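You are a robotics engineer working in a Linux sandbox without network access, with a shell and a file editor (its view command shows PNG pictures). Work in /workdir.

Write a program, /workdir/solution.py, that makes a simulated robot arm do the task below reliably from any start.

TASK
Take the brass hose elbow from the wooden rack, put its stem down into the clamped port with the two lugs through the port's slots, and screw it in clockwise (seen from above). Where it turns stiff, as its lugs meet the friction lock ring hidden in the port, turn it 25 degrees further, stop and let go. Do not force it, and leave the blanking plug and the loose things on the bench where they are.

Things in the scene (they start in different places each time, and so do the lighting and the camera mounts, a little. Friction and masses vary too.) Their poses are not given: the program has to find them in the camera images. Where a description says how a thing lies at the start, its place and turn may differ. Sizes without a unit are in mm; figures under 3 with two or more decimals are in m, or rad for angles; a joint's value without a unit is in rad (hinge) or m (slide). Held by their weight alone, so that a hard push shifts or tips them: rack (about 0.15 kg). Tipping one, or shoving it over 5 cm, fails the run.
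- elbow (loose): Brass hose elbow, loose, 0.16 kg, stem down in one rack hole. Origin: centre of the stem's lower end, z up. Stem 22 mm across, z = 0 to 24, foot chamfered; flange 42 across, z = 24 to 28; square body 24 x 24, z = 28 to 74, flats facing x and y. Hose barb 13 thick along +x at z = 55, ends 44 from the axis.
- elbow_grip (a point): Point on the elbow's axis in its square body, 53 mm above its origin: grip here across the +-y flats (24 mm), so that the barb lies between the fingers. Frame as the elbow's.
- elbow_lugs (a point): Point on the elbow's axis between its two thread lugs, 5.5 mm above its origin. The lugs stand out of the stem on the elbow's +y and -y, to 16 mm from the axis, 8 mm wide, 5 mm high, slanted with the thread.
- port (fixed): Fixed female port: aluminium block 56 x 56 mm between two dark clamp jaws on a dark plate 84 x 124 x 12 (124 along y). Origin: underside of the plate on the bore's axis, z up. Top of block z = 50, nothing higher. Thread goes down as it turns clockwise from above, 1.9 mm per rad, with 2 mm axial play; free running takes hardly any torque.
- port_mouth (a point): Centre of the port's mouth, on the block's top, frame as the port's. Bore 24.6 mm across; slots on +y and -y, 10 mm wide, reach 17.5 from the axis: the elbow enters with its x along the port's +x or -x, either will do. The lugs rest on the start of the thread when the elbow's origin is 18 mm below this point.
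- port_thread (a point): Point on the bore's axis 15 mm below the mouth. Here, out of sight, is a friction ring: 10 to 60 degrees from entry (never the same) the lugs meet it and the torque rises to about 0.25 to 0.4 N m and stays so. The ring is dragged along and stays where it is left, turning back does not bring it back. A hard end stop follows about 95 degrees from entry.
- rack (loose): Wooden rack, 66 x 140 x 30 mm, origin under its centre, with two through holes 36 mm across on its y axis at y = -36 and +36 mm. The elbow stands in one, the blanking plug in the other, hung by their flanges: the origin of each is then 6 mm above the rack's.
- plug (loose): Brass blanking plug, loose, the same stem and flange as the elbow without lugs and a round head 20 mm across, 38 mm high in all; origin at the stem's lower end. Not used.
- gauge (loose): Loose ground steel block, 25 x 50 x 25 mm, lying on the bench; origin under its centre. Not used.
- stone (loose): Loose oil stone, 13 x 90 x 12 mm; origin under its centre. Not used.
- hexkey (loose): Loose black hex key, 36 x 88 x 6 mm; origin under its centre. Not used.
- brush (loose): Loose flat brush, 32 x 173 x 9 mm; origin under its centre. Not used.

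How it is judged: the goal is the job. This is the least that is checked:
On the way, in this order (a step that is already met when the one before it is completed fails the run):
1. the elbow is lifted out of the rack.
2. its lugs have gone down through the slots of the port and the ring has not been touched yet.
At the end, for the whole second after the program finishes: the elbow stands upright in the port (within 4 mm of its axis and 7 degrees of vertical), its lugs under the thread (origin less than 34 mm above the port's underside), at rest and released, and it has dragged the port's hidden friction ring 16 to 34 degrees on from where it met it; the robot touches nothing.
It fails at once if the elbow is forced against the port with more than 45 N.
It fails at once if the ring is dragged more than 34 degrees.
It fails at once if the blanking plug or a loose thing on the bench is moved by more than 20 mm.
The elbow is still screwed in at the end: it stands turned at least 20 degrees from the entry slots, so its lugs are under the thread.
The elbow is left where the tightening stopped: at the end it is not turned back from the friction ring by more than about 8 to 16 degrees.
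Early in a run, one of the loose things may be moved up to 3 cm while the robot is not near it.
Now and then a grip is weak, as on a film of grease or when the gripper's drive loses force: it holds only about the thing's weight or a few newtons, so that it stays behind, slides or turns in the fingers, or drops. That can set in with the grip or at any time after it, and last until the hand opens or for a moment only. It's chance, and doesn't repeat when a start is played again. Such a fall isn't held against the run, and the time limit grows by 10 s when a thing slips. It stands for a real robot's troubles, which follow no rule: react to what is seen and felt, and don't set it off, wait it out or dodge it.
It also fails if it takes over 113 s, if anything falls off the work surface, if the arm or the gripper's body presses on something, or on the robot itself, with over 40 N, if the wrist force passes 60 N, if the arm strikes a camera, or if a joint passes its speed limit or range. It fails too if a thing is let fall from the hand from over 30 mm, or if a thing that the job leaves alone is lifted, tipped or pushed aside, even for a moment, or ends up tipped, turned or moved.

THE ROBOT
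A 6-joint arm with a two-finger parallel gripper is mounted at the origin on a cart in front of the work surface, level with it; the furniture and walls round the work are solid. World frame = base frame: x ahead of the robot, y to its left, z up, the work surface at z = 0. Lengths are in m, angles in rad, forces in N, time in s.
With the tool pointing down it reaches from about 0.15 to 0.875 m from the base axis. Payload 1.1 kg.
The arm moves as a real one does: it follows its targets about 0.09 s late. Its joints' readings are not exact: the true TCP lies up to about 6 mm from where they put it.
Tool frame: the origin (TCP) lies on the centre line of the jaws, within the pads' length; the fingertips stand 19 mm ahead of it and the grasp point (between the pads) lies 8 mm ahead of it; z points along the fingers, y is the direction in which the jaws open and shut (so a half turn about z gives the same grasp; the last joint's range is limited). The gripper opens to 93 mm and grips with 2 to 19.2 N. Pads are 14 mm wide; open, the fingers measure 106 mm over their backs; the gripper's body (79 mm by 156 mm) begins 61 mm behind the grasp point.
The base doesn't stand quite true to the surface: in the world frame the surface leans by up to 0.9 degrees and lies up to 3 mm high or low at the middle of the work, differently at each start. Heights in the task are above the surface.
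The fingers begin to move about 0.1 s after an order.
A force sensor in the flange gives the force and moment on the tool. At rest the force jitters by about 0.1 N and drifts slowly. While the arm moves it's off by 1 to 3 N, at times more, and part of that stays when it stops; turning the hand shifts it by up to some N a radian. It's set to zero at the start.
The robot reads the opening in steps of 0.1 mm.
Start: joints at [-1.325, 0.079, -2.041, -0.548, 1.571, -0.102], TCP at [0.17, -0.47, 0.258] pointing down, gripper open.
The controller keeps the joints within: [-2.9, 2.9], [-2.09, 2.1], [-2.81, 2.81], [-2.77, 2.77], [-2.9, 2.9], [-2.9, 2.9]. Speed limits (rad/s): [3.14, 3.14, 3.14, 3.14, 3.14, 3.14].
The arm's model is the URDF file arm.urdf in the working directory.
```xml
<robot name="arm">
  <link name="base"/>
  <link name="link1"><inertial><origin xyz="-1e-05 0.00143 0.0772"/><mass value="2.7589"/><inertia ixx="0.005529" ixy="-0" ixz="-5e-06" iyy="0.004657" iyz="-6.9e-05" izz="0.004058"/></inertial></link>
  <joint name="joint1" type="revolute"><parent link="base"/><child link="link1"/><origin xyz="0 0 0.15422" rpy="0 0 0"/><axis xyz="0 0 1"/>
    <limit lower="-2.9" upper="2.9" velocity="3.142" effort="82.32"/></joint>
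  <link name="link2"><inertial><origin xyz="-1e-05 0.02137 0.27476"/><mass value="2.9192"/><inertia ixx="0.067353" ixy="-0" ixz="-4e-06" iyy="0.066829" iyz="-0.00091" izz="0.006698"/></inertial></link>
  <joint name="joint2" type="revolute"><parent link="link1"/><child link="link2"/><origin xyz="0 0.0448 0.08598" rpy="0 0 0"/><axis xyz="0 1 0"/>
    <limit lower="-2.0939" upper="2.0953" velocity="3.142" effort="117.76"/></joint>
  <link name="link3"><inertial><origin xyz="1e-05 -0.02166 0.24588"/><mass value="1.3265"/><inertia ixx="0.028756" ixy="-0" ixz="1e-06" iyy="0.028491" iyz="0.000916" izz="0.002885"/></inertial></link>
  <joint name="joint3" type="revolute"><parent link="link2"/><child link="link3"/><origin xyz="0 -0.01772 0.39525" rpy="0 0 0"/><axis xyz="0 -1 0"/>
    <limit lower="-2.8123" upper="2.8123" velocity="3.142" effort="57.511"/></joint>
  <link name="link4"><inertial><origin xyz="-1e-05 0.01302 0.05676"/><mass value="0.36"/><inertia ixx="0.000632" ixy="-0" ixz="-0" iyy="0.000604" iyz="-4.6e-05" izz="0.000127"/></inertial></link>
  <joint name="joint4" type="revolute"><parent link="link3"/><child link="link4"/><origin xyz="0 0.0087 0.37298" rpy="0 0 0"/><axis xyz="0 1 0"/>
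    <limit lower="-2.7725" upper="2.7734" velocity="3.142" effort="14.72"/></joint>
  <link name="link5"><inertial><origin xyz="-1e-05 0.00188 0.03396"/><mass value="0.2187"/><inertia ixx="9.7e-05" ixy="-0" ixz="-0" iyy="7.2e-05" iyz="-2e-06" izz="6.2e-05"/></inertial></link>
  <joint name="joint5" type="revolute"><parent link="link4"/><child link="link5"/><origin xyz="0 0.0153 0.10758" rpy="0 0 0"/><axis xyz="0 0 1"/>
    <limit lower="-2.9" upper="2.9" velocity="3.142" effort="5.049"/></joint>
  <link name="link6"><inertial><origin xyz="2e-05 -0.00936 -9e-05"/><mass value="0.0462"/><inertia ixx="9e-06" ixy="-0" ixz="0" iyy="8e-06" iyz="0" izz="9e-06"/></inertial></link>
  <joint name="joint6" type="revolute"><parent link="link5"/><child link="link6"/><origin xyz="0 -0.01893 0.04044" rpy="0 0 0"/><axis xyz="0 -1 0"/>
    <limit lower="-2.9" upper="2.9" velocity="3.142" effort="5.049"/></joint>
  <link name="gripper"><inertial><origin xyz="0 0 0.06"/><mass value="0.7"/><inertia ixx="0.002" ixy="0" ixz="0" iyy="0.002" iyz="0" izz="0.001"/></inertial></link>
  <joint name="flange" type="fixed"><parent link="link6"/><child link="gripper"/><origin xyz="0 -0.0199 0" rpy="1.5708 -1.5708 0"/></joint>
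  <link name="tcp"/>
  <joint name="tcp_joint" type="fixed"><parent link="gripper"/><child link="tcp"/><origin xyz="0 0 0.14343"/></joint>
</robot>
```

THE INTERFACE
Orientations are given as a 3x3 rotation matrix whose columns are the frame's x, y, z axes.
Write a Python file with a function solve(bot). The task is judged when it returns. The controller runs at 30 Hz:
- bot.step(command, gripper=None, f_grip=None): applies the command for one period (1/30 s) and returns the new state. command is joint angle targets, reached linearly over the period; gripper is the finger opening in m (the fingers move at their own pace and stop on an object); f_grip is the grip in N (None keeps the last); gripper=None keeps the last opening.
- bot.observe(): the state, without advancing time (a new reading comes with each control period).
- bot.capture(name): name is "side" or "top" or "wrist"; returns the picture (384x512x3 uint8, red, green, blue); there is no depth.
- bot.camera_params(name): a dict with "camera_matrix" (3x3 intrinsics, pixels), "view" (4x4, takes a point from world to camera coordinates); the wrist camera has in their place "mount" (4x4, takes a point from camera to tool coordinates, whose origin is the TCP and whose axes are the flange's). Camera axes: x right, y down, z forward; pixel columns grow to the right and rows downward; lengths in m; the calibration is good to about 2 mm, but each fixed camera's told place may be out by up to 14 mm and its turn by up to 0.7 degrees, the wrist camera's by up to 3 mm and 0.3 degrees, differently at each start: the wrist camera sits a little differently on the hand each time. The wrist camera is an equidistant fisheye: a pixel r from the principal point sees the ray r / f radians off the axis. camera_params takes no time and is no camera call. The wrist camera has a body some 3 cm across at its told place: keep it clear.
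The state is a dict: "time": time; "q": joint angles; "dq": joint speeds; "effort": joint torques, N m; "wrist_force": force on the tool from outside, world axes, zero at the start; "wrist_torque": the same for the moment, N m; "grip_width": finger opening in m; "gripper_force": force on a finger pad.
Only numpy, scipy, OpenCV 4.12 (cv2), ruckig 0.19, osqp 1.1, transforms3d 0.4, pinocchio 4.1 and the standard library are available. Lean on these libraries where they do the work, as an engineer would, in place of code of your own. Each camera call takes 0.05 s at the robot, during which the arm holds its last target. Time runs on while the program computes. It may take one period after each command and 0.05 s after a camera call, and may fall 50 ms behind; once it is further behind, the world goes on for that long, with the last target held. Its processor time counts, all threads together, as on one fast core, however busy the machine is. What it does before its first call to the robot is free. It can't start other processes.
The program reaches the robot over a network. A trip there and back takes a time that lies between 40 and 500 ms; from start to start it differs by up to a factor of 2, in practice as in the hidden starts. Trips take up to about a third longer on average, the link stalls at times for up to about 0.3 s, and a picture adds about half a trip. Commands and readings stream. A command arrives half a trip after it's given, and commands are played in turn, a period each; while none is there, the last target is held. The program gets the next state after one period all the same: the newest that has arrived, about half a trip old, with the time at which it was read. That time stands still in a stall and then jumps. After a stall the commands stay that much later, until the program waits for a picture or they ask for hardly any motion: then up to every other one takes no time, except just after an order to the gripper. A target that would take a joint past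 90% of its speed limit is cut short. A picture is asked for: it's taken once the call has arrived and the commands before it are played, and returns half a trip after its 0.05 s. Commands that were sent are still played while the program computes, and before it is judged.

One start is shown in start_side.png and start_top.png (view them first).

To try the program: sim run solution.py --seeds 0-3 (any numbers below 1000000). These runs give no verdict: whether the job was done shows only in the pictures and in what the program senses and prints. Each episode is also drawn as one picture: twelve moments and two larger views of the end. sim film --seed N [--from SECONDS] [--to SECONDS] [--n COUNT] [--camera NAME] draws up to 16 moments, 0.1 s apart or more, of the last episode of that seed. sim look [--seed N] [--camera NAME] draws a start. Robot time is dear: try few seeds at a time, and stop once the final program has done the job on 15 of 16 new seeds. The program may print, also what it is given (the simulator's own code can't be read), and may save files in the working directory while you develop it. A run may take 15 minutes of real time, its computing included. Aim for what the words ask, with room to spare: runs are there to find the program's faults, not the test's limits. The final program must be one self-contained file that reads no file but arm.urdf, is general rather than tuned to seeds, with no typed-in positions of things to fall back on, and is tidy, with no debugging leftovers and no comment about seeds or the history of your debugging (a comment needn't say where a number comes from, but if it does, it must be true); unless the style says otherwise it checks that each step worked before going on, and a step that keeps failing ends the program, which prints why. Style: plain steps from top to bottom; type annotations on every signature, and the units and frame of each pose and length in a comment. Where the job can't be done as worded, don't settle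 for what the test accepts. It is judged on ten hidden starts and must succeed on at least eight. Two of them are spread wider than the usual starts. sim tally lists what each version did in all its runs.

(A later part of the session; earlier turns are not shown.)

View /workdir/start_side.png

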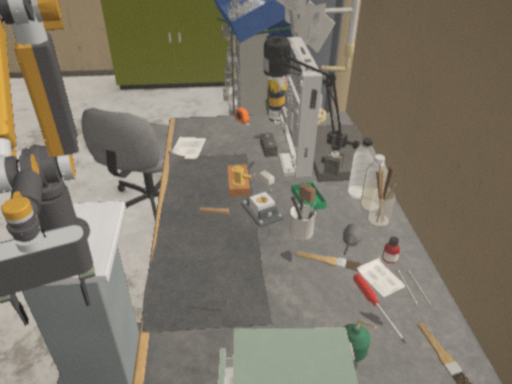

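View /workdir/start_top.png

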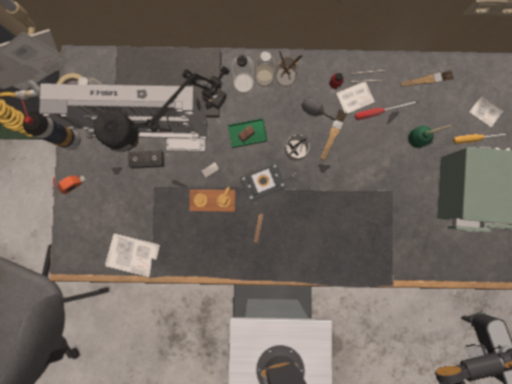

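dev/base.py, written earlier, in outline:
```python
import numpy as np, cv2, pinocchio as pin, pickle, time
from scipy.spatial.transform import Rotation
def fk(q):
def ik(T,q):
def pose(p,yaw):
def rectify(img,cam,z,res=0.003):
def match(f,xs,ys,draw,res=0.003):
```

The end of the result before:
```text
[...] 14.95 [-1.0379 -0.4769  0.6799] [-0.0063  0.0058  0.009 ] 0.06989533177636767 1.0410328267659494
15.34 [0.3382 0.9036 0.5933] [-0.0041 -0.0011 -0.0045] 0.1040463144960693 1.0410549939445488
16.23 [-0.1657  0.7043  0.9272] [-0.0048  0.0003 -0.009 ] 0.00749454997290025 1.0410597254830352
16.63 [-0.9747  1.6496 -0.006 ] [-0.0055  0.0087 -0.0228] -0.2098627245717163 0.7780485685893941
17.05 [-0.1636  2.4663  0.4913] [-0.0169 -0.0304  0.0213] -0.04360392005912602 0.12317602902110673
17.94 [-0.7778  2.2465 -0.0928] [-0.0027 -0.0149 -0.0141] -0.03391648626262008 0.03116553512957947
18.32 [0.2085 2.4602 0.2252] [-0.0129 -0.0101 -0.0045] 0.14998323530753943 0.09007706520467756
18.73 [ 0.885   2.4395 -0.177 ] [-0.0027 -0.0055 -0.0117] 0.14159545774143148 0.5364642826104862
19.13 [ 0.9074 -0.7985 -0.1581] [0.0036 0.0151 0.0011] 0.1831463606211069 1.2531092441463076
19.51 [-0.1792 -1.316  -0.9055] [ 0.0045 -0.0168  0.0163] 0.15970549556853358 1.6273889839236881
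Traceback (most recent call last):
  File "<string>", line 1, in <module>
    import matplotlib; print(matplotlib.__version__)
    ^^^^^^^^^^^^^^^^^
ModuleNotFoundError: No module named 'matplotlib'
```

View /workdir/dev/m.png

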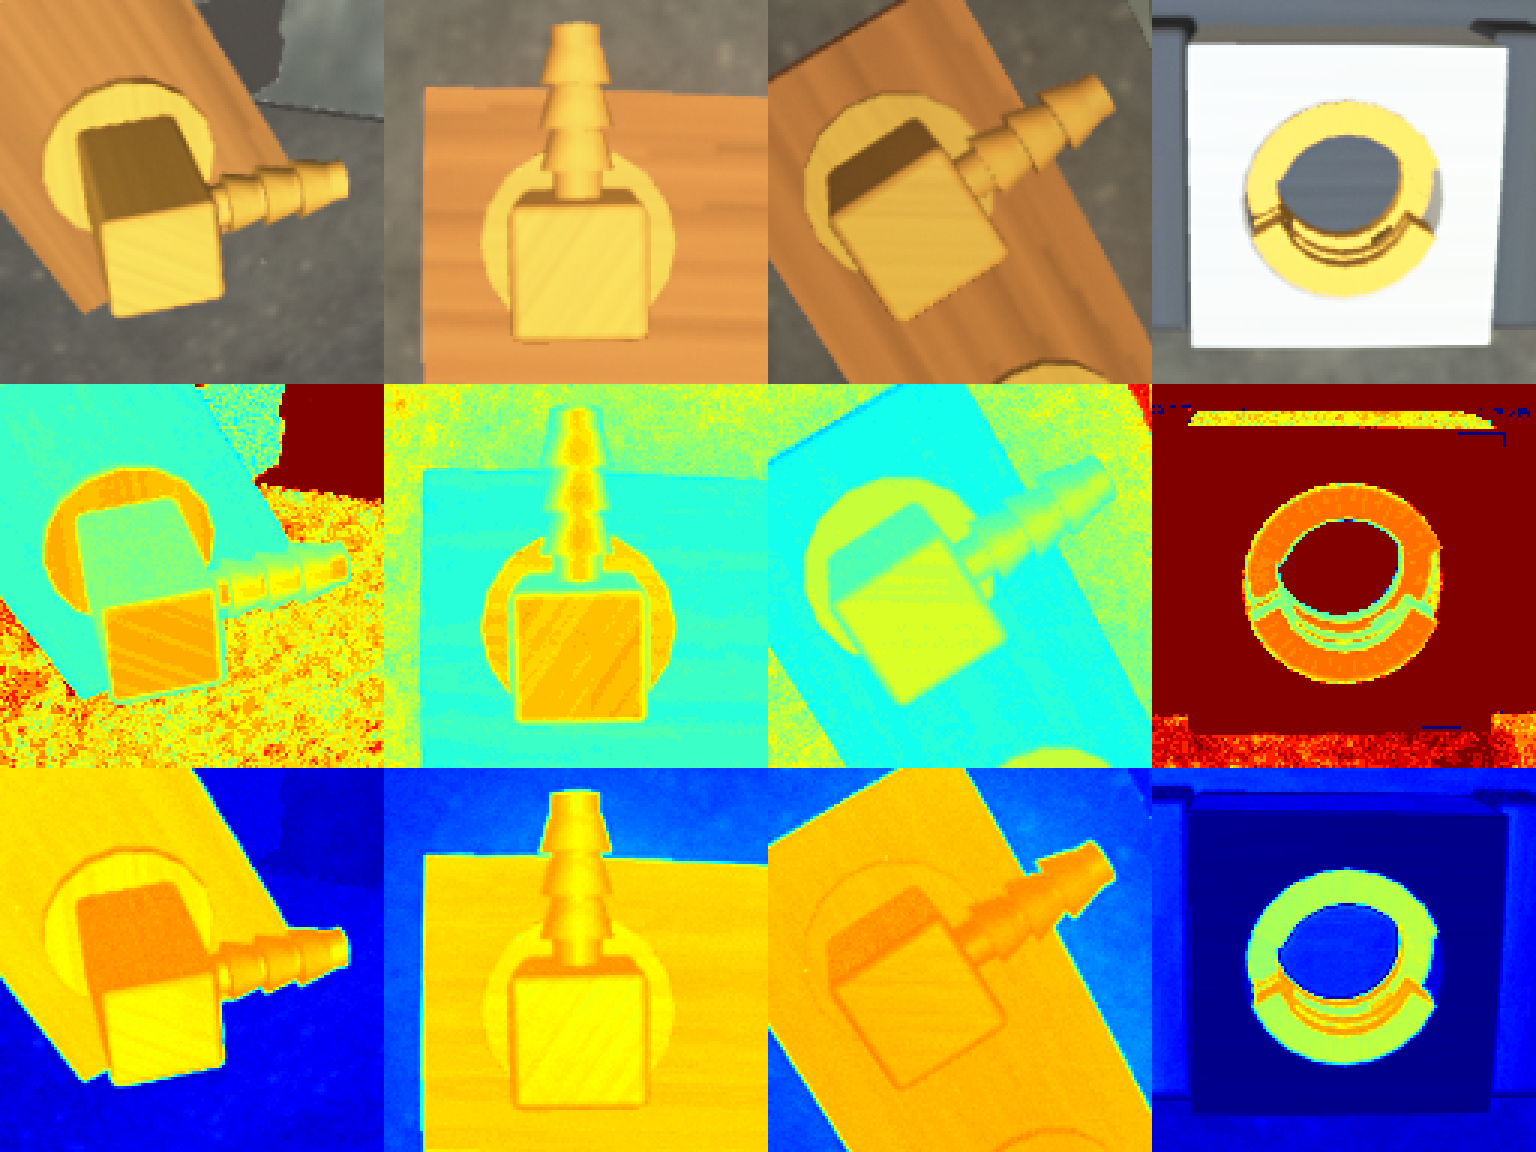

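```bash
cd /workdir; cat > dev/vis.py <<'E'
from dataclasses import dataclass
from typing import Any, Callable
import cv2, numpy as np, pinocchio as pin
from scipy.ndimage import map_coordinates
from scipy.optimize import least_squares
from scipy.spatial.transform import Rotation
Array=np.ndarray
MM=1e-3;DEG=np.pi/180
def pose(x=0.,y=0.,z=0.,yaw=0.): return pin.SE3(pin.rpy.rpyToMatrix(0,0,float(yaw)),np.array([x,y,z],float)).homogeneous
def apply(T,P): return P@T[:3,:3].T+T[:3,3]
inv=np.linalg.inv
def yaw_of(T): return float(np.arctan2(T[1,0],T[0,0]))
@dataclass
class View:
    image:Array;matrix:Array;camera:Array;fisheye:bool
    def project(self,P):
        p=apply(inv(self.camera),P)
        r=np.hypot(p[...,0],p[...,1])+1e-12
        s=np.arctan2(r,p[...,2])/r if self.fisheye else 1/p[...,2]
        return p[...,:2]*s[...,None]*np.diag(self.matrix)[:2]+self.matrix[:2,2]
def circle(r,z,n,x=0.,y=0.):
    a=np.linspace(0,2*np.pi,n,endpoint=False);nr=np.c_[np.cos(a),np.sin(a),0*a]
    return np.hstack([nr*r+[x,y,z],nr])
def square(h,z,n):
    t=np.linspace(-.85*h,.85*h,n)
    return np.array([[h*c-u*s,h*s+u*c,z,c,s,0] for c,s in((1,0),(0,1),(-1,0),(0,-1)) for u in t])
def edges(view,ch,T,E,reach):
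    uv=view.project(apply(T,E[:,:3]))
    tang=view.project(apply(T,E[:,:3]+1e-4*np.cross([0,0,1],E[:,3:])))-uv
    n=np.c_[-tang[:,1],tang[:,0]];n/=np.linalg.norm(n,axis=1)[:,None]
    s=np.arange(-reach-1,reach+1.01,.25)
    S=uv[:,None]+n[:,None]*s[None,:,None]
    im=cv2.GaussianBlur(view.image[...,ch].astype(np.float32),(0,0),.6)
    pr=map_coordinates(im,[S[...,1],S[...,0]],order=1,mode='nearest')
    g=np.maximum(pr[:,:-4]-pr[:,4:],0);s=s[2:-2]
    k=np.argmax(g*np.exp(-.5*(s/reach)**2),1)
    w=g**4*(abs(s-s[k][:,None])<=1)+1e-9
    d=(w*s).sum(1)/w.sum(1)
    ok=(g[np.arange(len(k)),k]>4)&(abs(d)<reach)
    return ok,uv+n*d[:,None],n
E
cat > dev/t3.py <<'E'
import sys;sys.path.insert(0,'dev')
from base import fk,pickle
from vis import *
np.set_printoptions(precision=2,suppress=True,linewidth=200)
out=[]
for f,dy in('168',0),('315',np.pi/2):
    D=pickle.load(open(f'dev/d1_{f}.pkl','rb'));K=D['cam']['camera_matrix'];M=D['cam']['mount']
    sh=D['shots'][1:5]
    def build(x):
        T=pose(D['port'][1],D['port'][2],0,D['port'][3]+dy)@pin.SE3(pin.exp3(x[3:6]*DEG),x[:3]*MM).homogeneous
        V=[View(s[1],K,fk(s[2])@pose(x[6]*MM,x[7]*MM)@M,True) for s in sh]
        ring=circle(x[12]*MM,.05,32);ring[:,3:]*=-1
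        E=np.vstack([square(.028,.05,14),ring]+[circle(x[11]*MM,x[10]*MM,10,a*x[8]*MM,b*x[9]*MM) for a in(1,-1) for b in(1,-1)])
        return T,V,E
    x=np.array([0,0,0,0,0,0,0,0,32,52,15,5,18.])
    for reach in 20,20,12,8,5,3,2,2:
        T,V,E=build(x);O=[edges(v,2,T,E,reach) for v in V]
        if reach>8:
            for o in O:o[0][56:]=False
        def res(y):
            T,V,E=build(y)
            return np.concatenate([((v.project(apply(T,E[:,:3]))-o[1])*o[2]).sum(1)[o[0]] for v,o in zip(V,O)]+[(y-x)*.02,y[3:5]*.5])
        r=least_squares(res,x,loss='cauchy',f_scale=reach/5);x=r.x
    print(x,np.median(abs(r.fun)))
    T,V,E=build(x)
    for v in V:
        im=cv2.resize(v.image[90:320,170:390],None,fx=2,fy=2)
        for p in v.project(apply(T,E[:,:3])):cv2.circle(im,tuple(((p-[170,90])*2+.5).round().astype(int)),1,(255,0,0),-1)
        out.append(im)
        o=edges(v,2,T,E,2)
        r=least_squares(lambda y:((v.project(apply(T@pose(*y[:3]*MM,y[3]*DEG),E[:,:3]))-o[1])*o[2]).sum(1)[o[0]],np.zeros(4),loss='cauchy',f_scale=.4);print('   ',r.x,np.median(abs(r.fun)))
cv2.imwrite('dev/m.png',np.vstack([np.hstack(out[:4]),np.hstack(out[4:])])[...,::-1])
E
python dev/t3.py
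```

View /workdir/dev/m.png

```text
[-9.42 -0.66 -3.96  0.53  0.23 -0.19  2.21 -0.61 31.82 52.76 16.76  4.76 17.95] 0.17661603230202777
    [-0.12 -0.04  0.19  0.01] 0.15236030448510335
    [ 0.2  -0.1   0.1  -0.01] 0.1641885672474211
    [-0.04  0.06 -0.11 -0.03] 0.17162240762593298
    [ 0.13 -0.01  0.27 -0.  ] 0.11134655336121
[  5.62  -7.02  -0.67 -10.87   0.02   3.25   1.49   1.86  35.23  52.49   7.59   4.58  22.28] 0.435409802828187
    [-0.05 -0.3   0.31 -0.3 ] 0.36140252177024623
    [ 0.09 -0.41  0.6   0.24] 0.48682924994840365
    [-0.68  0.31 -1.85  0.96] 0.6211454299861083
    [-0.07 -0.22  0.58 -0.16] 0.6041713348600007
```

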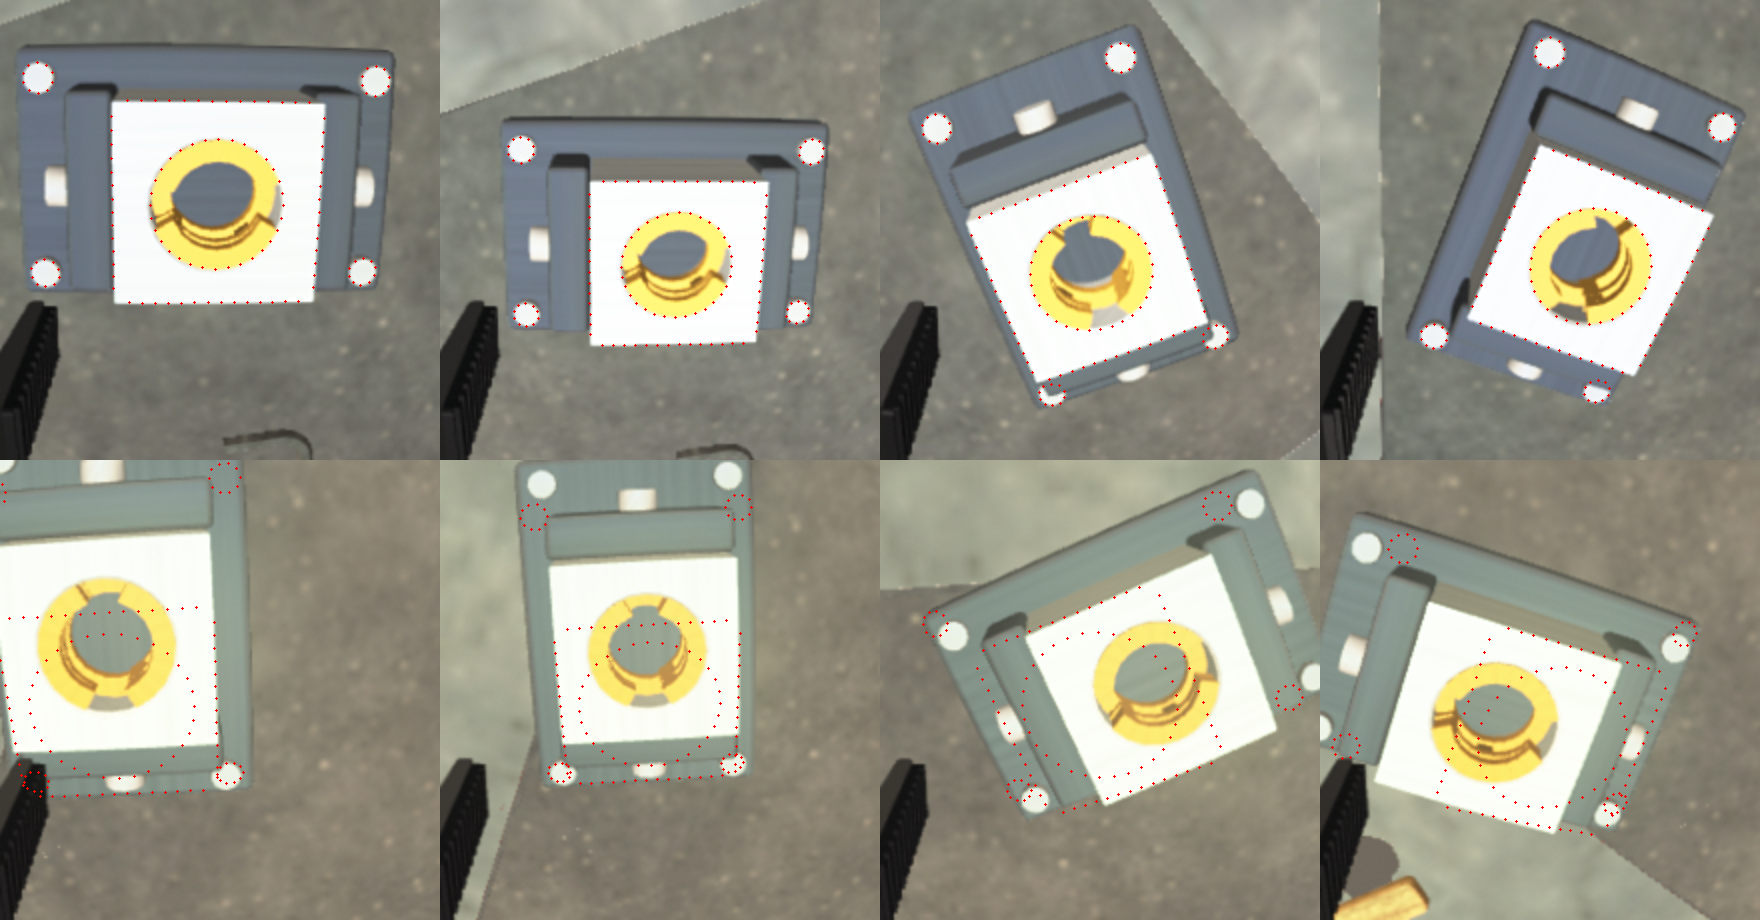

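```bash
cd /workdir; cat > dev/head.py <<'E'
"""Take the hose elbow from its rack and screw it 25 degrees into the port's lock ring.

Lengths are in m, angles in rad, forces in N and times in s; MM and DEG convert.
A pose is a 4x4 matrix in the world (base) frame unless its comment names another frame.
"""
from dataclasses import dataclass
from typing import Any, Callable

import cv2
import numpy as np
import pinocchio as pin
from numpy.linalg import inv, norm
from scipy.ndimage import map_coordinates
from scipy.optimize import least_squares

Array = np.ndarray
MM = 1e-3
DEG = np.pi / 180
PERIOD = 1 / 30  # s
RED, GREEN, BLUE = range(3)

# ---------------------------------------------------------------- geometry


def pose(x: float = 0.0, y: float = 0.0, z: float = 0.0, yaw: float = 0.0) -> Array:
    """Upright pose at (x, y, z) m, turned by yaw rad about z."""
    return pin.SE3(pin.rpy.rpyToMatrix(0.0, 0.0, float(yaw)), np.array([x, y, z], float)).homogeneous


def nudge(frame: Array, step: Array) -> Array:
    """The pose shifted by step[:3] m and turned by step[3:6] rad along its own axes."""
    return frame @ pin.SE3(pin.exp3(step[3:6]), step[:3]).homogeneous


def apply(frame: Array, points: Array) -> Array:
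    """Points (m) given in a frame, expressed in that frame's parent."""
    return points @ frame[:3, :3].T + frame[:3, 3]


def yaw_of(frame: Array) -> float:
    """Heading (rad) of a pose's x axis in its parent frame."""
    return float(np.arctan2(frame[1, 0], frame[0, 0]))


def wrap(angle: float) -> float:
    """The same angle (rad) between -pi and pi."""
    return (angle + np.pi) % (2 * np.pi) - np.pi


def circle_edge(radius: float, z: float, count: int, x: float = 0.0, y: float = 0.0) -> Array:
    """Rows of (point in m, outward normal) on a level circle whose sizes are given in mm."""
    angle = np.linspace(0, 2 * np.pi, count, endpoint=False)
    normal = np.c_[np.cos(angle), np.sin(angle), np.zeros(count)]
    return np.hstack([(radius * normal + [x, y, z]) * MM, normal])


def square_edge(half: float, z: float, count: int) -> Array:
    """Rows of (point in m, outward normal) on a level square whose sizes are given in mm."""
    return np.array([[(half * c - u * s) * MM, (half * s + u * c) * MM, z * MM, c, s, 0]
                     for c, s in ((1, 0), (0, 1), (-1, 0), (0, -1))
                     for u in np.linspace(-0.85 * half, 0.85 * half, count)])


def hidden(points: Array, eye: Array, frame: Array, boxes: Array) -> Array:
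    """Which points a set of boxes (corner pairs, m, in frame) hides from the eye (m, world)."""
    start = apply(inv(frame), eye)
    rays = apply(inv(frame), points) - start + 1e-12
    cuts = (boxes[:, :, None] - start) / rays
    enter, leave = cuts.min(axis=1).max(axis=-1), cuts.max(axis=1).min(axis=-1)
    return ((enter < leave) & (enter < 1)).any(axis=0)


@dataclass(frozen=True)
class Shape:
    """How a thing looks from above; all lengths in m, in its own frame."""
    channel: int  # colour in which the normals below point from bright to dark
    edges: Array  # sharp edges, used for measuring
    marks: Array  # rougher edges that tell its quarter turns apart
    boxes: Array  # parts that can hide its own edges


PORT = Shape(
    channel=BLUE,
    edges=np.vstack([square_edge(28, 50, 16), circle_edge(18, 50, 32) * [1, 1, 1, -1, -1, 1]]),
    marks=np.vstack([circle_edge(4.8, 16.5, 8, x, y) for x in (-32, 32) for y in (-53, 53)]),
    boxes=np.array([[[-27, -27, 12], [27, 27, 49]]]) * MM)
ELBOW = Shape(
    channel=GREEN,
    edges=np.vstack([square_edge(11.6, 74, 12), circle_edge(20.9, 28, 60)]),
    marks=np.array([[x * MM, side * 4.5 * MM, 57 * MM, 0, side, 0]
                    for x in range(22, 44, 2) for side in (-1, 1)]),
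    boxes=np.array([[[-13, -13, 29], [13, 13, 73.5]], [[12, -7.5, 49], [45, 7.5, 56.5]]]) * MM)

# ---------------------------------------------------------------- vision


@dataclass(frozen=True)
class View:
    """A picture and the camera that took it."""
    image: Array
    matrix: Array  # intrinsics, pixels
    tool: Array  # pose of what carries the camera
    mount: Array  # pose of the camera in the carrier's frame
    fisheye: bool

    @property
    def eye(self) -> Array:
        """Place of the camera (m, world)."""
        return (self.tool @ self.mount)[:3, 3]

    def remounted(self, shift: Array) -> "View":
        """The same view with the camera moved by shift (m) along the tool's x and y."""
        return View(self.image, self.matrix, self.tool, pose(*shift) @ self.mount, self.fisheye)

    def project(self, points: Array) -> Array:
        """Pixels (column, row) at which points (m, world) appear."""
        local = apply(inv(self.tool @ self.mount), points)
        radius = np.hypot(local[..., 0], local[..., 1]) + 1e-12
        scale = np.arctan2(radius, local[..., 2]) / radius if self.fisheye else 1 / local[..., 2]
        return local[..., :2] * scale[..., None] * np.diag(self.matrix)[:2] + self.matrix[:2, 2]

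    def plan(self, xs: Array, ys: Array, z: float) -> Array:
        """The picture laid on a level plane at height z, rows along xs, columns along ys (m, world)."""
        x, y = np.meshgrid(xs, ys, indexing="ij")
        pixels = self.project(np.dstack([x, y, np.full_like(x, z)])).astype(np.float32)
        return cv2.remap(self.image, pixels, None, cv2.INTER_LINEAR,
                         borderMode=cv2.BORDER_REPLICATE).astype(np.float32)


def find_patch(view: View, z: float, colour: tuple[float, float, float],
               inside: Callable[[Array, Array], Array]) -> tuple[Array, float]:
    """Place (x, y in m, world) and score (up to 1) of a patch of a colour at height z m.

    inside(x, y) gives the patch's outline, in m in its own frame.
    """
    cell = 3 * MM
    xs, ys = np.arange(0.15, 0.85, cell), np.arange(-0.55, 0.65, cell)  # m, world: bench within reach
    strength = view.plan(xs, ys, z) @ np.array(colour, np.float32)
    half = 30  # cells
    x, y = np.mgrid[-half:half + 1, -half:half + 1] * cell
    best_score, best_place = -1.0, np.zeros(2)
    for yaw in np.arange(-90, 90, 6) * DEG:
        patch = inside(np.cos(yaw) * x + np.sin(yaw) * y, np.cos(yaw) * y - np.sin(yaw) * x)
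        template = cv2.GaussianBlur(patch.astype(np.float32), (0, 0), 1)
        _, score, _, (col, row) = cv2.minMaxLoc(cv2.matchTemplate(strength, template, cv2.TM_CCOEFF_NORMED))
        if score > best_score:
            best_score, best_place = score, np.array([xs[row + half], ys[col + half]])
    return best_place, best_score


def search(view: View, shape: Shape, near: Array, radius: float) -> tuple[Array, float]:
    """Rough upright pose and score (up to 1) of a shape within radius m of near (m, world)."""
    cell = 1 * MM
    outline = np.vstack([shape.edges, shape.marks])
    span, margin = round(radius / cell), round(norm(outline[:, :2], axis=1).max() / cell) + 1
    axis = np.arange(-span - margin, span + margin + 1) * cell
    downhill = {}
    for z in np.unique(outline[:, 2]):
        layer = view.plan(near[0] + axis, near[1] + axis, near[2] + z)[..., shape.channel]
        slope = np.array(np.gradient(cv2.GaussianBlur(layer, (0, 0), 0.8)))
        downhill[z] = -slope / (norm(slope, axis=0) + 3)
    size = 2 * span + 1
    best_score, best_pose = -1.0, pose()
    for yaw in np.arange(-180, 180, 4) * DEG:
        frame = pose(*near, yaw)
        seen = outline[~hidden(apply(frame, outline[:, :3]), view.eye, frame, shape.boxes)]
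        corners = np.rint(seen[:, :2] @ frame[:2, :2].T / cell).astype(int) + margin
        normals = (seen[:, 3:5] @ frame[:2, :2].T).astype(np.float32)
        votes = np.zeros((size, size), np.float32)
        for z, (row, col), normal in zip(seen[:, 2], corners, normals):
            window = downhill[z][:, row:row + size, col:col + size]
            votes += normal[0] * window[0] + normal[1] * window[1]
        _, score, _, (col, row) = cv2.minMaxLoc(votes / len(seen))
        if score > best_score:
            best_score, best_pose = score, pose((row - span) * cell, (col - span) * cell) @ frame
    return best_pose, best_score


def trace(view: View, shape: Shape, frame: Array, reach: float,
          covers: list[tuple[Array, Array]]) -> tuple[Array, Array, Array, int]:
    """Look for a shape's edges within reach pixels of where its pose puts them.

    covers holds (pose, boxes) of other things in the way. Returns the edge points found
    (m, shape's frame), their pixels, their normals in the picture, and how many were sought.
    """
    points = apply(frame, shape.edges[:, :3])
    covered = np.any([hidden(points, view.eye, *cover) for cover in [(frame, shape.boxes), *covers]], axis=0)
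    edges, pixels = shape.edges[~covered], view.project(points[~covered])
    along = view.project(apply(frame, edges[:, :3] + 0.1 * MM * np.cross([0, 0, 1], edges[:, 3:]))) - pixels
    normals = np.c_[-along[:, 1], along[:, 0]] / norm(along, axis=1)[:, None]
    offsets = np.arange(-reach - 1.5, reach + 1.51, 0.25)  # pixels
    samples = pixels[:, None] + normals[:, None] * offsets[:, None]
    picture = cv2.GaussianBlur(view.image[..., shape.channel].astype(np.float32), (0, 0), 0.6)
    profile = map_coordinates(picture, [samples[..., 1], samples[..., 0]], order=1, mode="nearest")
    fall, offsets = np.maximum(profile[:, :-4] - profile[:, 4:], 0), offsets[2:-2]
    peak = np.argmax(fall * np.exp(-0.5 * (offsets / reach) ** 2), axis=1)
    weights = fall ** 4 * (abs(offsets - offsets[peak, None]) <= 1) + 1e-9
    shift = (weights * offsets).sum(axis=1) / weights.sum(axis=1)
    found = (fall[np.arange(len(peak)), peak] > 4) & (abs(shift) < reach)
    return edges[found, :3], (pixels + normals * shift[:, None])[found], normals[found], len(edges)


@dataclass(frozen=True)
class Fit:
    """A shape's measured pose."""
    frame: Array  # pose, world
    support: float  # share of its visible edges that lie where the pose puts them
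    mount_shift: Array  # m along the tool's x and y: correction to the camera's place


def fit(views: list[View], shape: Shape, guess: Array, slack: Array, mount_slack: float = 0.0,
        covers: list[tuple[Array, Array]] | None = None) -> Fit:
    """Refine a guessed pose on the edges in the views.

    slack is how far off the guess may be (m, m, m, rad, rad, rad along its own axes)
    and mount_slack (m) how far the camera's place on the hand may be.
    """
    scale = np.r_[slack, mount_slack, mount_slack]

    def misses(x: Array) -> Array:
        frame = nudge(guess, (x * scale)[:6])
        return np.concatenate([
            ((view.remounted((x * scale)[6:]).project(apply(frame, points)) - pixels) * normals).sum(axis=1)
            for view, (points, pixels, normals, _) in zip(views, traces)])

    def residuals(x: Array) -> Array:
        return np.r_[misses(x), 0.5 * x]

    x = np.zeros(8)
    for reach in (6.0, 4.0, 2.5, 1.5):  # pixels
        traces = [trace(view.remounted((x * scale)[6:]), shape, nudge(guess, (x * scale)[:6]), reach, covers or [])
                  for view in views]
        x = least_squares(residuals, x, loss="soft_l1", f_scale=reach / 6, max_nfev=15).x
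    sought = sum(count for *_, count in traces)
    support = np.count_nonzero(abs(misses(x)) < 1.0) / max(sought, 1)
    return Fit(nudge(guess, (x * scale)[:6]), support, (x * scale)[6:])
E
cat > dev/t4.py <<'E'
import sys;sys.path.insert(0,'dev')
from base import fk,pickle,time
from head import *
np.set_printoptions(precision=2,suppress=True,linewidth=200)
def sh6(T): return np.r_[T[:3,3]*1000,pin.rpy.matrixToRpy(T[:3,:3])/DEG]
def draw(v,S,T,h=80):
    c=v.project(apply(T,np.array([0,0,.045]))).astype(int)-h;c=np.clip(c,0,[512-2*h,384-2*h])
    k=400/(2*h);im=cv2.resize(v.image[c[1]:c[1]+2*h,c[0]:c[0]+2*h],(400,400))
    P=apply(T,np.vstack([S.edges,S.marks])[:,:3]);P=P[~hidden(P,v.eye,T,S.boxes)]
    for p in v.project(P):cv2.circle(im,tuple(((p-c+.5)*k-.5).round().astype(int)),1,(255,0,0),-1)
    return im
if __name__=='__main__':
  out=[]
  for f in('168','315'):
    D=pickle.load(open(f'dev/d1_{f}.pkl','rb'));K=D['cam']['camera_matrix'];M=D['cam']['mount']
    V=[View(s[1],K,fk(s[2]),M,True) for s in D['shots']]
    t=time.process_time();T,s=search(V[2],PORT,np.r_[D['port'][1:3],0],.03);print(sh6(T),s,time.process_time()-t)
    sl=np.array([5*MM]*3+[.7*DEG]*2+[5*DEG])
    t=time.process_time();F=fit(V[2:5],PORT,T,sl,3*MM);print(sh6(F.frame),F.support,F.mount_shift/MM,time.process_time()-t)
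    V=[v.remounted(F.mount_shift) for v in V];out.append(draw(V[3],PORT,F.frame,100))
    for v in V[5:]:
        t=time.process_time();T,s=search(v,ELBOW,np.r_[D['rack'][1:3],F.frame[2,3]+.006],.08);print(' ',sh6(T),s,time.process_time()-t)
        G=fit([v],ELBOW,T,sl);print('   ',sh6(G.frame),G.support)
        if v is not V[5]:out.append(draw(v,ELBOW,G.frame,60))
    G=fit(V[6:],ELBOW,T,sl);print('  all',sh6(G.frame),G.support)
  cv2.imwrite('dev/m.png',np.vstack([np.hstack(out[:4]),np.hstack(out[4:])])[...,::-1])
E
python dev/t4.py
```

View /workdir/dev/m.png

```text
[ 489. -205.    0.    0.    0.  -20.] 0.8483230471611023 0.10758228300000017
[ 490.   -204.56   -3.75    0.78    0.13  -18.2 ] 0.9895833333333334 [ 2.06 -0.53] 0.04133791200000014
  [551.   144.     2.25   0.     0.   -68.  ] 0.7886753082275391 0.229981757
    [551.22 143.94   2.17  -0.53   0.37 -70.04] 0.9736842105263158
  [552.   144.     2.25   0.     0.   -72.  ] 0.8502690196037292 0.18861540499999996
    [550.91 144.07   2.53  -0.58   0.5  -70.35] 1.0
  [551.   142.     2.25   0.     0.   -68.  ] 0.887095034122467 0.18339508100000002
    [551.25 142.05   2.29  -0.47   0.03 -69.91] 1.0
  [551.   145.     2.25   0.     0.   -68.  ] 0.78877854347229 0.20902488099999994
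    [551.81 145.14   2.71  -0.26   0.93 -69.93] 1.0
  all [551.98 143.21   5.2   -0.9    0.13 -69.85] 0.8541666666666666
[ 535. -131.    0.    0.    0. -160.] 0.891215980052948 0.09340373200000007
[ 533.17 -132.2     0.58   -0.8    -0.39 -158.71] 0.9965277777777778 [1.39 2.07] 0.033559436
  [487.   338.     6.58   0.    -0.     8.  ] 0.645924985408783 0.2153856150000002
    [485.7  338.53   0.34   0.41   0.97   6.42] 0.8901098901098901
  [487.   337.     6.58   0.    -0.     8.  ] 0.6859419345855713 0.18024720900000002
    [485.39 338.16   1.63   0.37   0.95   6.62] 0.9156626506024096
  [487.   337.     6.58   0.    -0.     8.  ] 0.7626369595527649 0.18035071899999977
    [486.52 336.83   2.39  -0.22   0.86   6.98] 0.9629629629629629
  [487.   338.     6.58   0.    -0.     8.  ] 0.8623830676078796 0.20115363500000027
    [485.09 339.36   4.19   0.93   1.23   7.31] 1.0
  all [485.94 338.24   5.39   0.36   0.96   7.33] 0.7740585774058577
```

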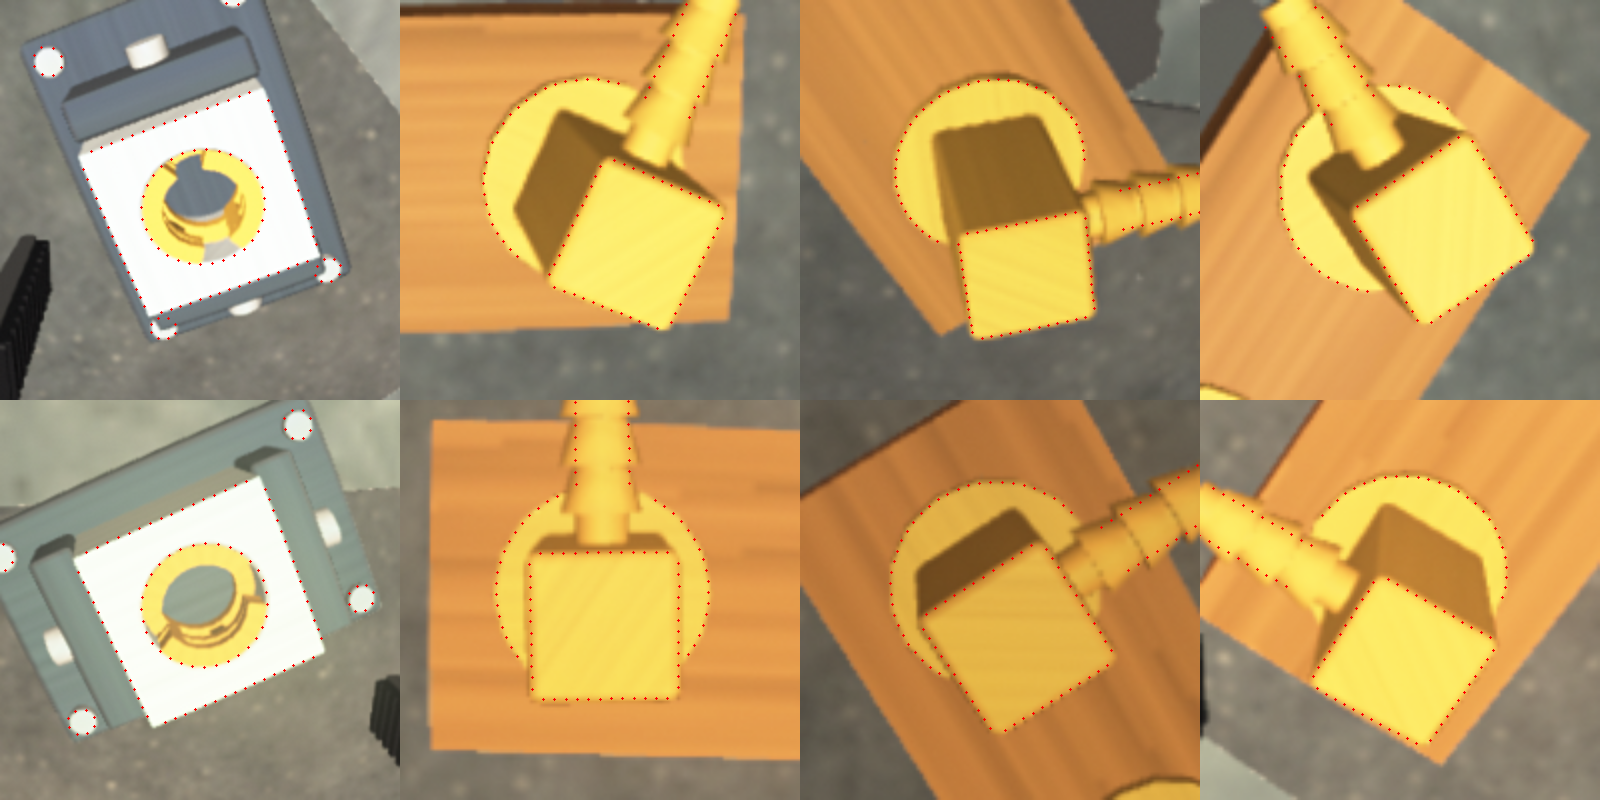

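```bash
cd /workdir; cat > dev/t5.py <<'E'
import sys;sys.path.insert(0,'dev')
from t4 import *
for f in('168','315'):
    D=pickle.load(open(f'dev/d1_{f}.pkl','rb'));K=D['cam']['camera_matrix'];M=D['cam']['mount']
    V=[View(s[1],K,fk(s[2]),M,True) for s in D['shots']]
    T,s=search(V[2],PORT,np.r_[D['port'][1:3],0],.03)
    sl=np.array([5*MM]*3+[.7*DEG]*2+[5*DEG])
    F=fit(V[2:5],PORT,T,sl,3*MM);V=[v.remounted(F.mount_shift) for v in V]
    T,s=search(V[6],ELBOW,np.r_[D['rack'][1:3],F.frame[2,3]+.006],.08);G=fit(V[6:],ELBOW,T,sl)
    obs=[]
    for i,v in enumerate(V):
        S,T=(PORT,F.frame) if i<5 else (ELBOW,G.frame)
        obs.append(trace(v,S,fit([v],S,T,sl).frame,1.5,[]))
    for free in (1e-3,1):
      def res(x):
        r=[]
        K2=K.copy();K2[0,0]*=1+x[21]/100*free;K2[1,1]=K2[0,0]
        for i,(v,(p,px,n,_)) in enumerate(zip(V,obs)):
            p=p.copy();v=View(v.image,K2,v.tool,nudge(pose(x[12]*MM,x[13]*MM)@v.mount,np.r_[0,0,0,x[14:17]*DEG]),True)
            if i<5:
                T=nudge(F.frame,np.r_[x[:3]*MM,x[3:6]*DEG]);m=norm(p[:,:2],axis=1)>.02;p[m,:2]*=1+x[17]/28;p[~m,:2]*=1+x[18]/18
            else:
                T=nudge(G.frame,np.r_[x[6:9]*MM,x[9:12]*DEG]);m=p[:,2]>.05;p[m,:2]*=1+x[19]/11.6;p[~m,:2]*=1+x[20]/20.9
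            r.append(((v.project(apply(T,p))-px)*n).sum(1))
        return np.concatenate(r+[x*.01])
      r=least_squares(res,np.zeros(22),loss='soft_l1',f_scale=.3);x=r.x;print(x[:6],x[6:12],'mount',x[12:17],'sizes',x[17:21],'f',x[21]*free,np.median(abs(r.fun)))
E
python dev/t5.py
```

```text
[-0.2  -0.06 -1.47 -0.09  0.16 -0.23] [-0.55  0.74 -0.97  0.68  0.49 -0.47] mount [ 1.42  0.48 -0.22 -0.2   0.23] sizes [ 0.28  0.08 -0.08 -0.36] f -0.002540527850308839 0.20233897097877943
[-0.2  -0.06 -0.9  -0.1   0.16 -0.23] [-0.55  0.71 -0.38  0.65  0.49 -0.47] mount [ 1.3   0.53 -0.22 -0.21  0.23] sizes [ 0.28  0.08 -0.08 -0.35] f -0.28146321755304193 0.19966170546583084
[ 0.1  -0.03 -0.52 -0.15 -0.13 -0.18] [ 0.18 -0.25  0.13 -0.3   0.19 -0.51] mount [ 0.7  -0.72 -0.12  0.18  0.2 ] sizes [ 0.13  0.03 -0.29 -0.35] f 0.015332070959241677 0.17559048365910415
[ 0.07  0.01 -3.15 -0.14 -0.1  -0.22] [ 0.21 -0.25 -2.46 -0.26  0.2  -0.53] mount [ 1.06 -0.59 -0.03  0.15  0.23] sizes [ 0.1   0.01 -0.28 -0.39] f 1.374777333690722 0.17866539478735383
```

```bash
cd /workdir; sed -i 's/square_edge(28, 50, 16)/square_edge(28.1, 50, 16)/; s/square_edge(11.6, 74, 12), circle_edge(20.9, 28, 60)/square_edge(11.4, 74, 12), circle_edge(20.6, 28, 60)/' dev/head.py
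cat > dev/robot.py <<'E'

# ---------------------------------------------------------------- the robot

DOWNWARD = np.diag([1.0, -1.0, -1.0, 1.0])  # tool pointing down, in an upright frame
FULL_GRIP = 19.2  # N


class StepFailed(Exception):
    """A step could not be done; the message says why."""


class Robot:
    """Straight-line motion, gripper and cameras on top of the controller."""

    def __init__(self, bot: Any) -> None:
        self.model = pin.buildModelFromUrdf("arm.urdf")
        self.data = self.model.createData()
        self.tcp = self.model.getFrameId("tcp")
        self.bot = bot
        wrist = bot.camera_params("wrist")
        self.matrix = np.array(wrist["camera_matrix"])
        self.mount = np.array(wrist["mount"])  # pose of the wrist camera, tool frame
        self.state = bot.observe()
        self.q = np.array(self.state["q"])  # rad, last joint target

    def forward(self, q: Array) -> Array:
        """Tool pose at joint angles q (rad)."""
        pin.framesForwardKinematics(self.model, self.data, np.asarray(q, float))
        return self.data.oMf[self.tcp].homogeneous.copy()

    def inverse(self, tool: Array, q: Array) -> Array:
        """Joint angles (rad) near q that give a tool pose."""
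        for _ in range(30):
            error = pin.log6(pin.SE3(inv(self.forward(q)) @ tool)).vector
            if norm(error) < 1e-6:
                break
            jacobian = pin.computeFrameJacobian(self.model, self.data, q, self.tcp, pin.LOCAL)
            step = np.linalg.lstsq(jacobian, error, rcond=None)[0]
            q = q + step * min(1.0, 0.3 / abs(step).max())
        if norm(error) > 1e-4 or (abs(q) > self.model.upperPositionLimit - 0.05).any():
            raise StepFailed(f"the tool pose at {tool[:3, 3].round(3)} m is out of reach")
        return q

    @property
    def target(self) -> Array:
        """Tool pose last commanded."""
        return self.forward(self.q)

    @property
    def tool(self) -> Array:
        """Tool pose in the newest reading."""
        return self.forward(self.state["q"])

    def send(self, tool: Array) -> None:
        """Command a tool pose for one period."""
        self.q = self.inverse(tool, self.q)
        self.state = self.bot.step(self.q)

    def hold(self, seconds: float) -> Array:
        """Stand still; returns the last few readings' mean force (N) and moment (N m), world axes."""
        wrenches = []
        for _ in range(round(seconds / PERIOD)):
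            self.state = self.bot.step(self.q)
            wrenches.append(np.r_[self.state["wrist_force"], self.state["wrist_torque"]])
        return np.mean(wrenches[-5:], axis=0)

    def settle(self) -> Array:
        """Wait until the readings show the arm at its target; returns the wrench as hold does."""
        for _ in range(36):
            self.hold(PERIOD)
            if abs(self.state["q"] - self.q).max() < 1e-3 and abs(self.state["dq"]).max() < 0.015:
                break
        return self.hold(0.2)

    def move(self, tool: Array, speed: float = 0.3) -> None:
        """Go smoothly and straight to a tool pose, at no more than speed m/s on average."""
        start = self.target
        shift, turn = tool[:3, 3] - start[:3, 3], pin.log3(start[:3, :3].T @ tool[:3, :3])
        seconds = max(0.3, norm(shift) / speed, 2.2 * np.sqrt(norm(shift)), norm(turn), np.sqrt(norm(turn)))
        for u in np.linspace(0, 1, round(seconds / PERIOD) + 1)[1:]:
            share = u ** 3 * (10 - 15 * u + 6 * u ** 2)
            self.send(nudge(start, share * np.r_[start[:3, :3].T @ shift, turn]))

    def grip(self, width: float) -> float:
        """Order a finger opening (m), wait for the fingers to stop and return where they did."""
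        self.state = self.bot.step(self.q, gripper=width, f_grip=FULL_GRIP)
        widths = []
        for _ in range(90):
            time = self.state["time"]
            self.hold(PERIOD)
            if self.state["time"] > time:
                widths.append(self.state["grip_width"])
            arrived = abs(self.state["grip_width"] - width) < 1 * MM
            if arrived or (len(widths) > 20 and np.ptp(widths[-5:]) < 0.15 * MM):
                break
        return self.state["grip_width"]

    def look(self) -> View:
        """Picture from the wrist camera, once the arm has come to rest."""
        self.hold(0.25)
        image = self.bot.capture("wrist")
        self.state = self.bot.observe()
        return View(image, self.matrix, self.tool, self.mount, fisheye=True)

    def look_from_above(self) -> View:
        """Picture from the fixed top camera."""
        top = self.bot.camera_params("top")
        return View(self.bot.capture("top"), np.array(top["camera_matrix"]), pose(), inv(top["view"]), fisheye=False)
E
cat > dev/task0.py <<'E'

def sh6(T): return np.r_[T[:3,3]*1000,pin.rpy.matrixToRpy(T[:3,:3])/DEG].round(2)
def solve(bot):
    cv2.setNumThreads(1)
    r=Robot(bot);top=r.look_from_above()
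    rack,s1=find_patch(top,.03,(1,0,-1),lambda x,y:(abs(x)<.033)&(abs(y)<.07))
    p,s2=find_patch(top,.05,(0,0,1),lambda x,y:(abs(x)<.028)&(abs(y)<.028)&(np.hypot(x,y)>.018))
    r.move(pose(*p,.13)@DOWNWARD);v=r.look();T,s=search(v,PORT,np.r_[p,0],.04)
    sl=np.array([5*MM]*3+[.7*DEG]*2+[5*DEG])
    T=fit([v],PORT,T,sl).frame
    if abs(wrap(yaw_of(T)-45*DEG))>90*DEG:T=T@pose(yaw=np.pi)
    V=[]
    for y in(-70,0,70):
        r.move(pose(*T[:2,3],.11,y*DEG)@DOWNWARD);V.append(r.look())
    F=fit(V,PORT,T,sl,3*MM);port=F.frame;r.mount=pose(*F.mount_shift)@r.mount;print(s1,s2,s,sh6(port),F.support,F.mount_shift)
    r.move(pose(rack[0]-.03,rack[1],.15)@DOWNWARD);v=r.look()
    T,s=search(v,ELBOW,np.r_[rack,port[2,3]+.006],.08);T=fit([v],ELBOW,T,sl).frame;print(s,sh6(T))
    r.move(T@pose(z=.105)@DOWNWARD);r.grip(.05);v2=r.look();G=fit([v,v2],ELBOW,T,sl);T=G.frame;print(sh6(T),G.support)
    r.move(T@pose(z=.059)@DOWNWARD);r.settle();print(r.grip(0));r.settle();v=r.look()
    H=inv(v.tool)@T
    def inhand(v):
        G=fit([v],ELBOW,v.tool@H,np.array([3*MM,1*MM,2*MM,.3*DEG,2*DEG,2*DEG]));print('hand',sh6(DOWNWARD@inv(v.tool)@G.frame),G.support);return inv(v.tool)@G.frame
    inhand(v)
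    r.move(pose(z=.07)@r.target);inhand(r.look())
    r.move(port@pose(z=.075)@inv(H));r.move(port@pose(z=.054)@inv(H));v=r.look();inhand(v)
    G=fit([v],PORT,port,sl);print('port',sh6(G.frame),G.support)
    w0=r.settle();z=.054
    while z>.027 and r.state['wrist_force'][2]-w0[2]<4:
        z-=.005*PERIOD;r.send(port@pose(z=z)@inv(H))
    zc=(inv(port)@r.tool@H)[2,3];print('contact',z,zc,r.state['time'])
    z=zc+.001;r.move(port@pose(z=z)@inv(H));w0=r.settle();inhand(r.look())
    if zc>.036:return
    a=0;on=None
    while a<(on+25*DEG if on else 85*DEG):
        a+=12*DEG*PERIOD;r.send(port@pose(z=z-.0019*a,yaw=-a)@inv(H))
        if on is None and r.state['wrist_torque'][2]-w0[5]>.13:on=-yaw_of(inv(port)@r.tool@H);print('onset',on/DEG)
    r.settle();inhand(r.look());r.grip(.05);r.settle();inhand(r.look());r.move(pose(z=.06)@r.target);r.look()
E
cat > dev/rec.py <<'E'

_solve=solve
def solve(bot):
    import pickle,hashlib,sys
    class B:
        def __init__(s):s.log=[];s.views=[];s.top=None
        def step(s,q,**k):
            st=bot.step(q,**k);s.log.append((np.array(q),k,st));return st
        def __getattr__(s,n):return getattr(bot,n)
    b=B()
    for name in('look','look_from_above'):
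        def wrapm(f):
            def g(self):
                v=f(self);b.views.append((self.state['time'],self.state['grip_width'],dict(v.__dict__)));return v
            return g
        setattr(Robot,name,wrapm(getattr(Robot,name)))
    try:_solve(b)
    finally:
        h=hashlib.md5(b.views[0][2]['image'].tobytes()).hexdigest()[:5];print('REC',h)
        pickle.dump((b.log,b.views),open(f'dev/r_{h}.pkl','wb'))
E
cat dev/head.py dev/robot.py dev/task0.py dev/rec.py > dev/p2.py; sim run dev/p2.py --seeds 3-4
```

```text
seed 3: ran (42.72 s, 0.35 s of it while the program computed)
  peaks (forces smoothed over 0.04 s; joint_speed as a share of its limit): {'wrist_N': 13.42, 'joint_speed': 0.76}
  printed:
    0.985072910785675 0.9242914319038391 0.8934859037399292 [ 5.0527e+02  1.0870e+01 -2.4800e+00  2.0000e-01 -6.4000e-01  4.4400e+00] 1.0 [ 6.86237362e-05 -2.27150057e-04]
    0.6861391663551331 [ 5.3490e+02  2.3885e+02  3.6200e+00  6.9000e-01 -3.4000e-01 -3.3730e+01]
    [ 5.3467e+02  2.3882e+02  3.1000e+00  7.0000e-01 -1.9000e-01 -3.3510e+01] 0.94375
    0.023896
    hand [-1.200e-01 -8.000e-02 -5.774e+01 -5.000e-02  5.600e-01  2.900e-01] 0.8421052631578947
    hand [-2.100e-01 -6.000e-02 -5.783e+01 -3.000e-02  5.800e-01  2.600e-01] 0.8552631578947368
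    hand [-5.000e-02 -3.700e-01 -5.772e+01 -2.800e-01  5.200e-01  4.100e-01] 0.7368421052631579
    port [ 5.0598e+02  1.0760e+01 -2.2400e+00 -8.0000e-02 -1.1800e+00  4.5500e+00] 0.5104166666666666
    contact 0.027666666666666354 0.03037758367767831 26.6333
    hand [ -1.21  -0.53 -57.39  -0.46   1.72   0.32] 0.7066666666666667
    onset 54.571572054426824
    hand [ -0.86  -0.56 -57.46  -0.44   1.4    0.87] 0.6973684210526315
    hand [  8.37   0.9  -56.75  -0.57  -7.53   7.45] 0.3670886075949367
    REC 7967c
seed 4: ran (31.52 s, 0.34 s of it while the program computed)
  peaks (forces smoothed over 0.04 s; joint_speed as a share of its limit): {'wrist_N': 8.0, 'joint_speed': 0.72}
  printed:
    0.9730639457702637 0.9591942429542542 0.8718112111091614 [ 4.43e+02  3.28e+00  2.17e+00 -2.00e-01  4.80e-01 -1.84e+01] 0.9618055555555556 [-7.08504104e-04 -3.08857393e-05]
    0.8244043588638306 [ 5.5803e+02  1.0790e+02  7.3000e+00 -1.6200e+00  3.8000e-01 -2.8050e+01]
    [557.47 107.93   4.74  -0.74   0.74 -28.23] 0.8670886075949367
    0.023896
    hand [-3.200e-01 -1.700e-01 -5.732e+01 -5.000e-02  8.900e-01  8.400e-01] 0.8289473684210527
    hand [ -1.98  -0.21 -58.43  -0.2    3.12   0.52] 0.8
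    hand [ -2.29  -0.23 -58.4   -0.21   3.36   0.47] 0.7236842105263158
    port [ 4.4307e+02  3.8800e+00  2.5100e+00  3.7000e-01  6.3000e-01 -1.8560e+01] 0.5625
    contact 0.03299999999999969 0.036270469999420525 27.2583
    hand [  0.06  -0.65 -58.08  -0.67   1.31   0.3 ] 0.6933333333333334
    REC 424b3
seed 3 drawn, picture: /workdir/pics/film_5_3.png
seed 4 drawn, picture: /workdir/pics/film_5_4.png
2 run
```

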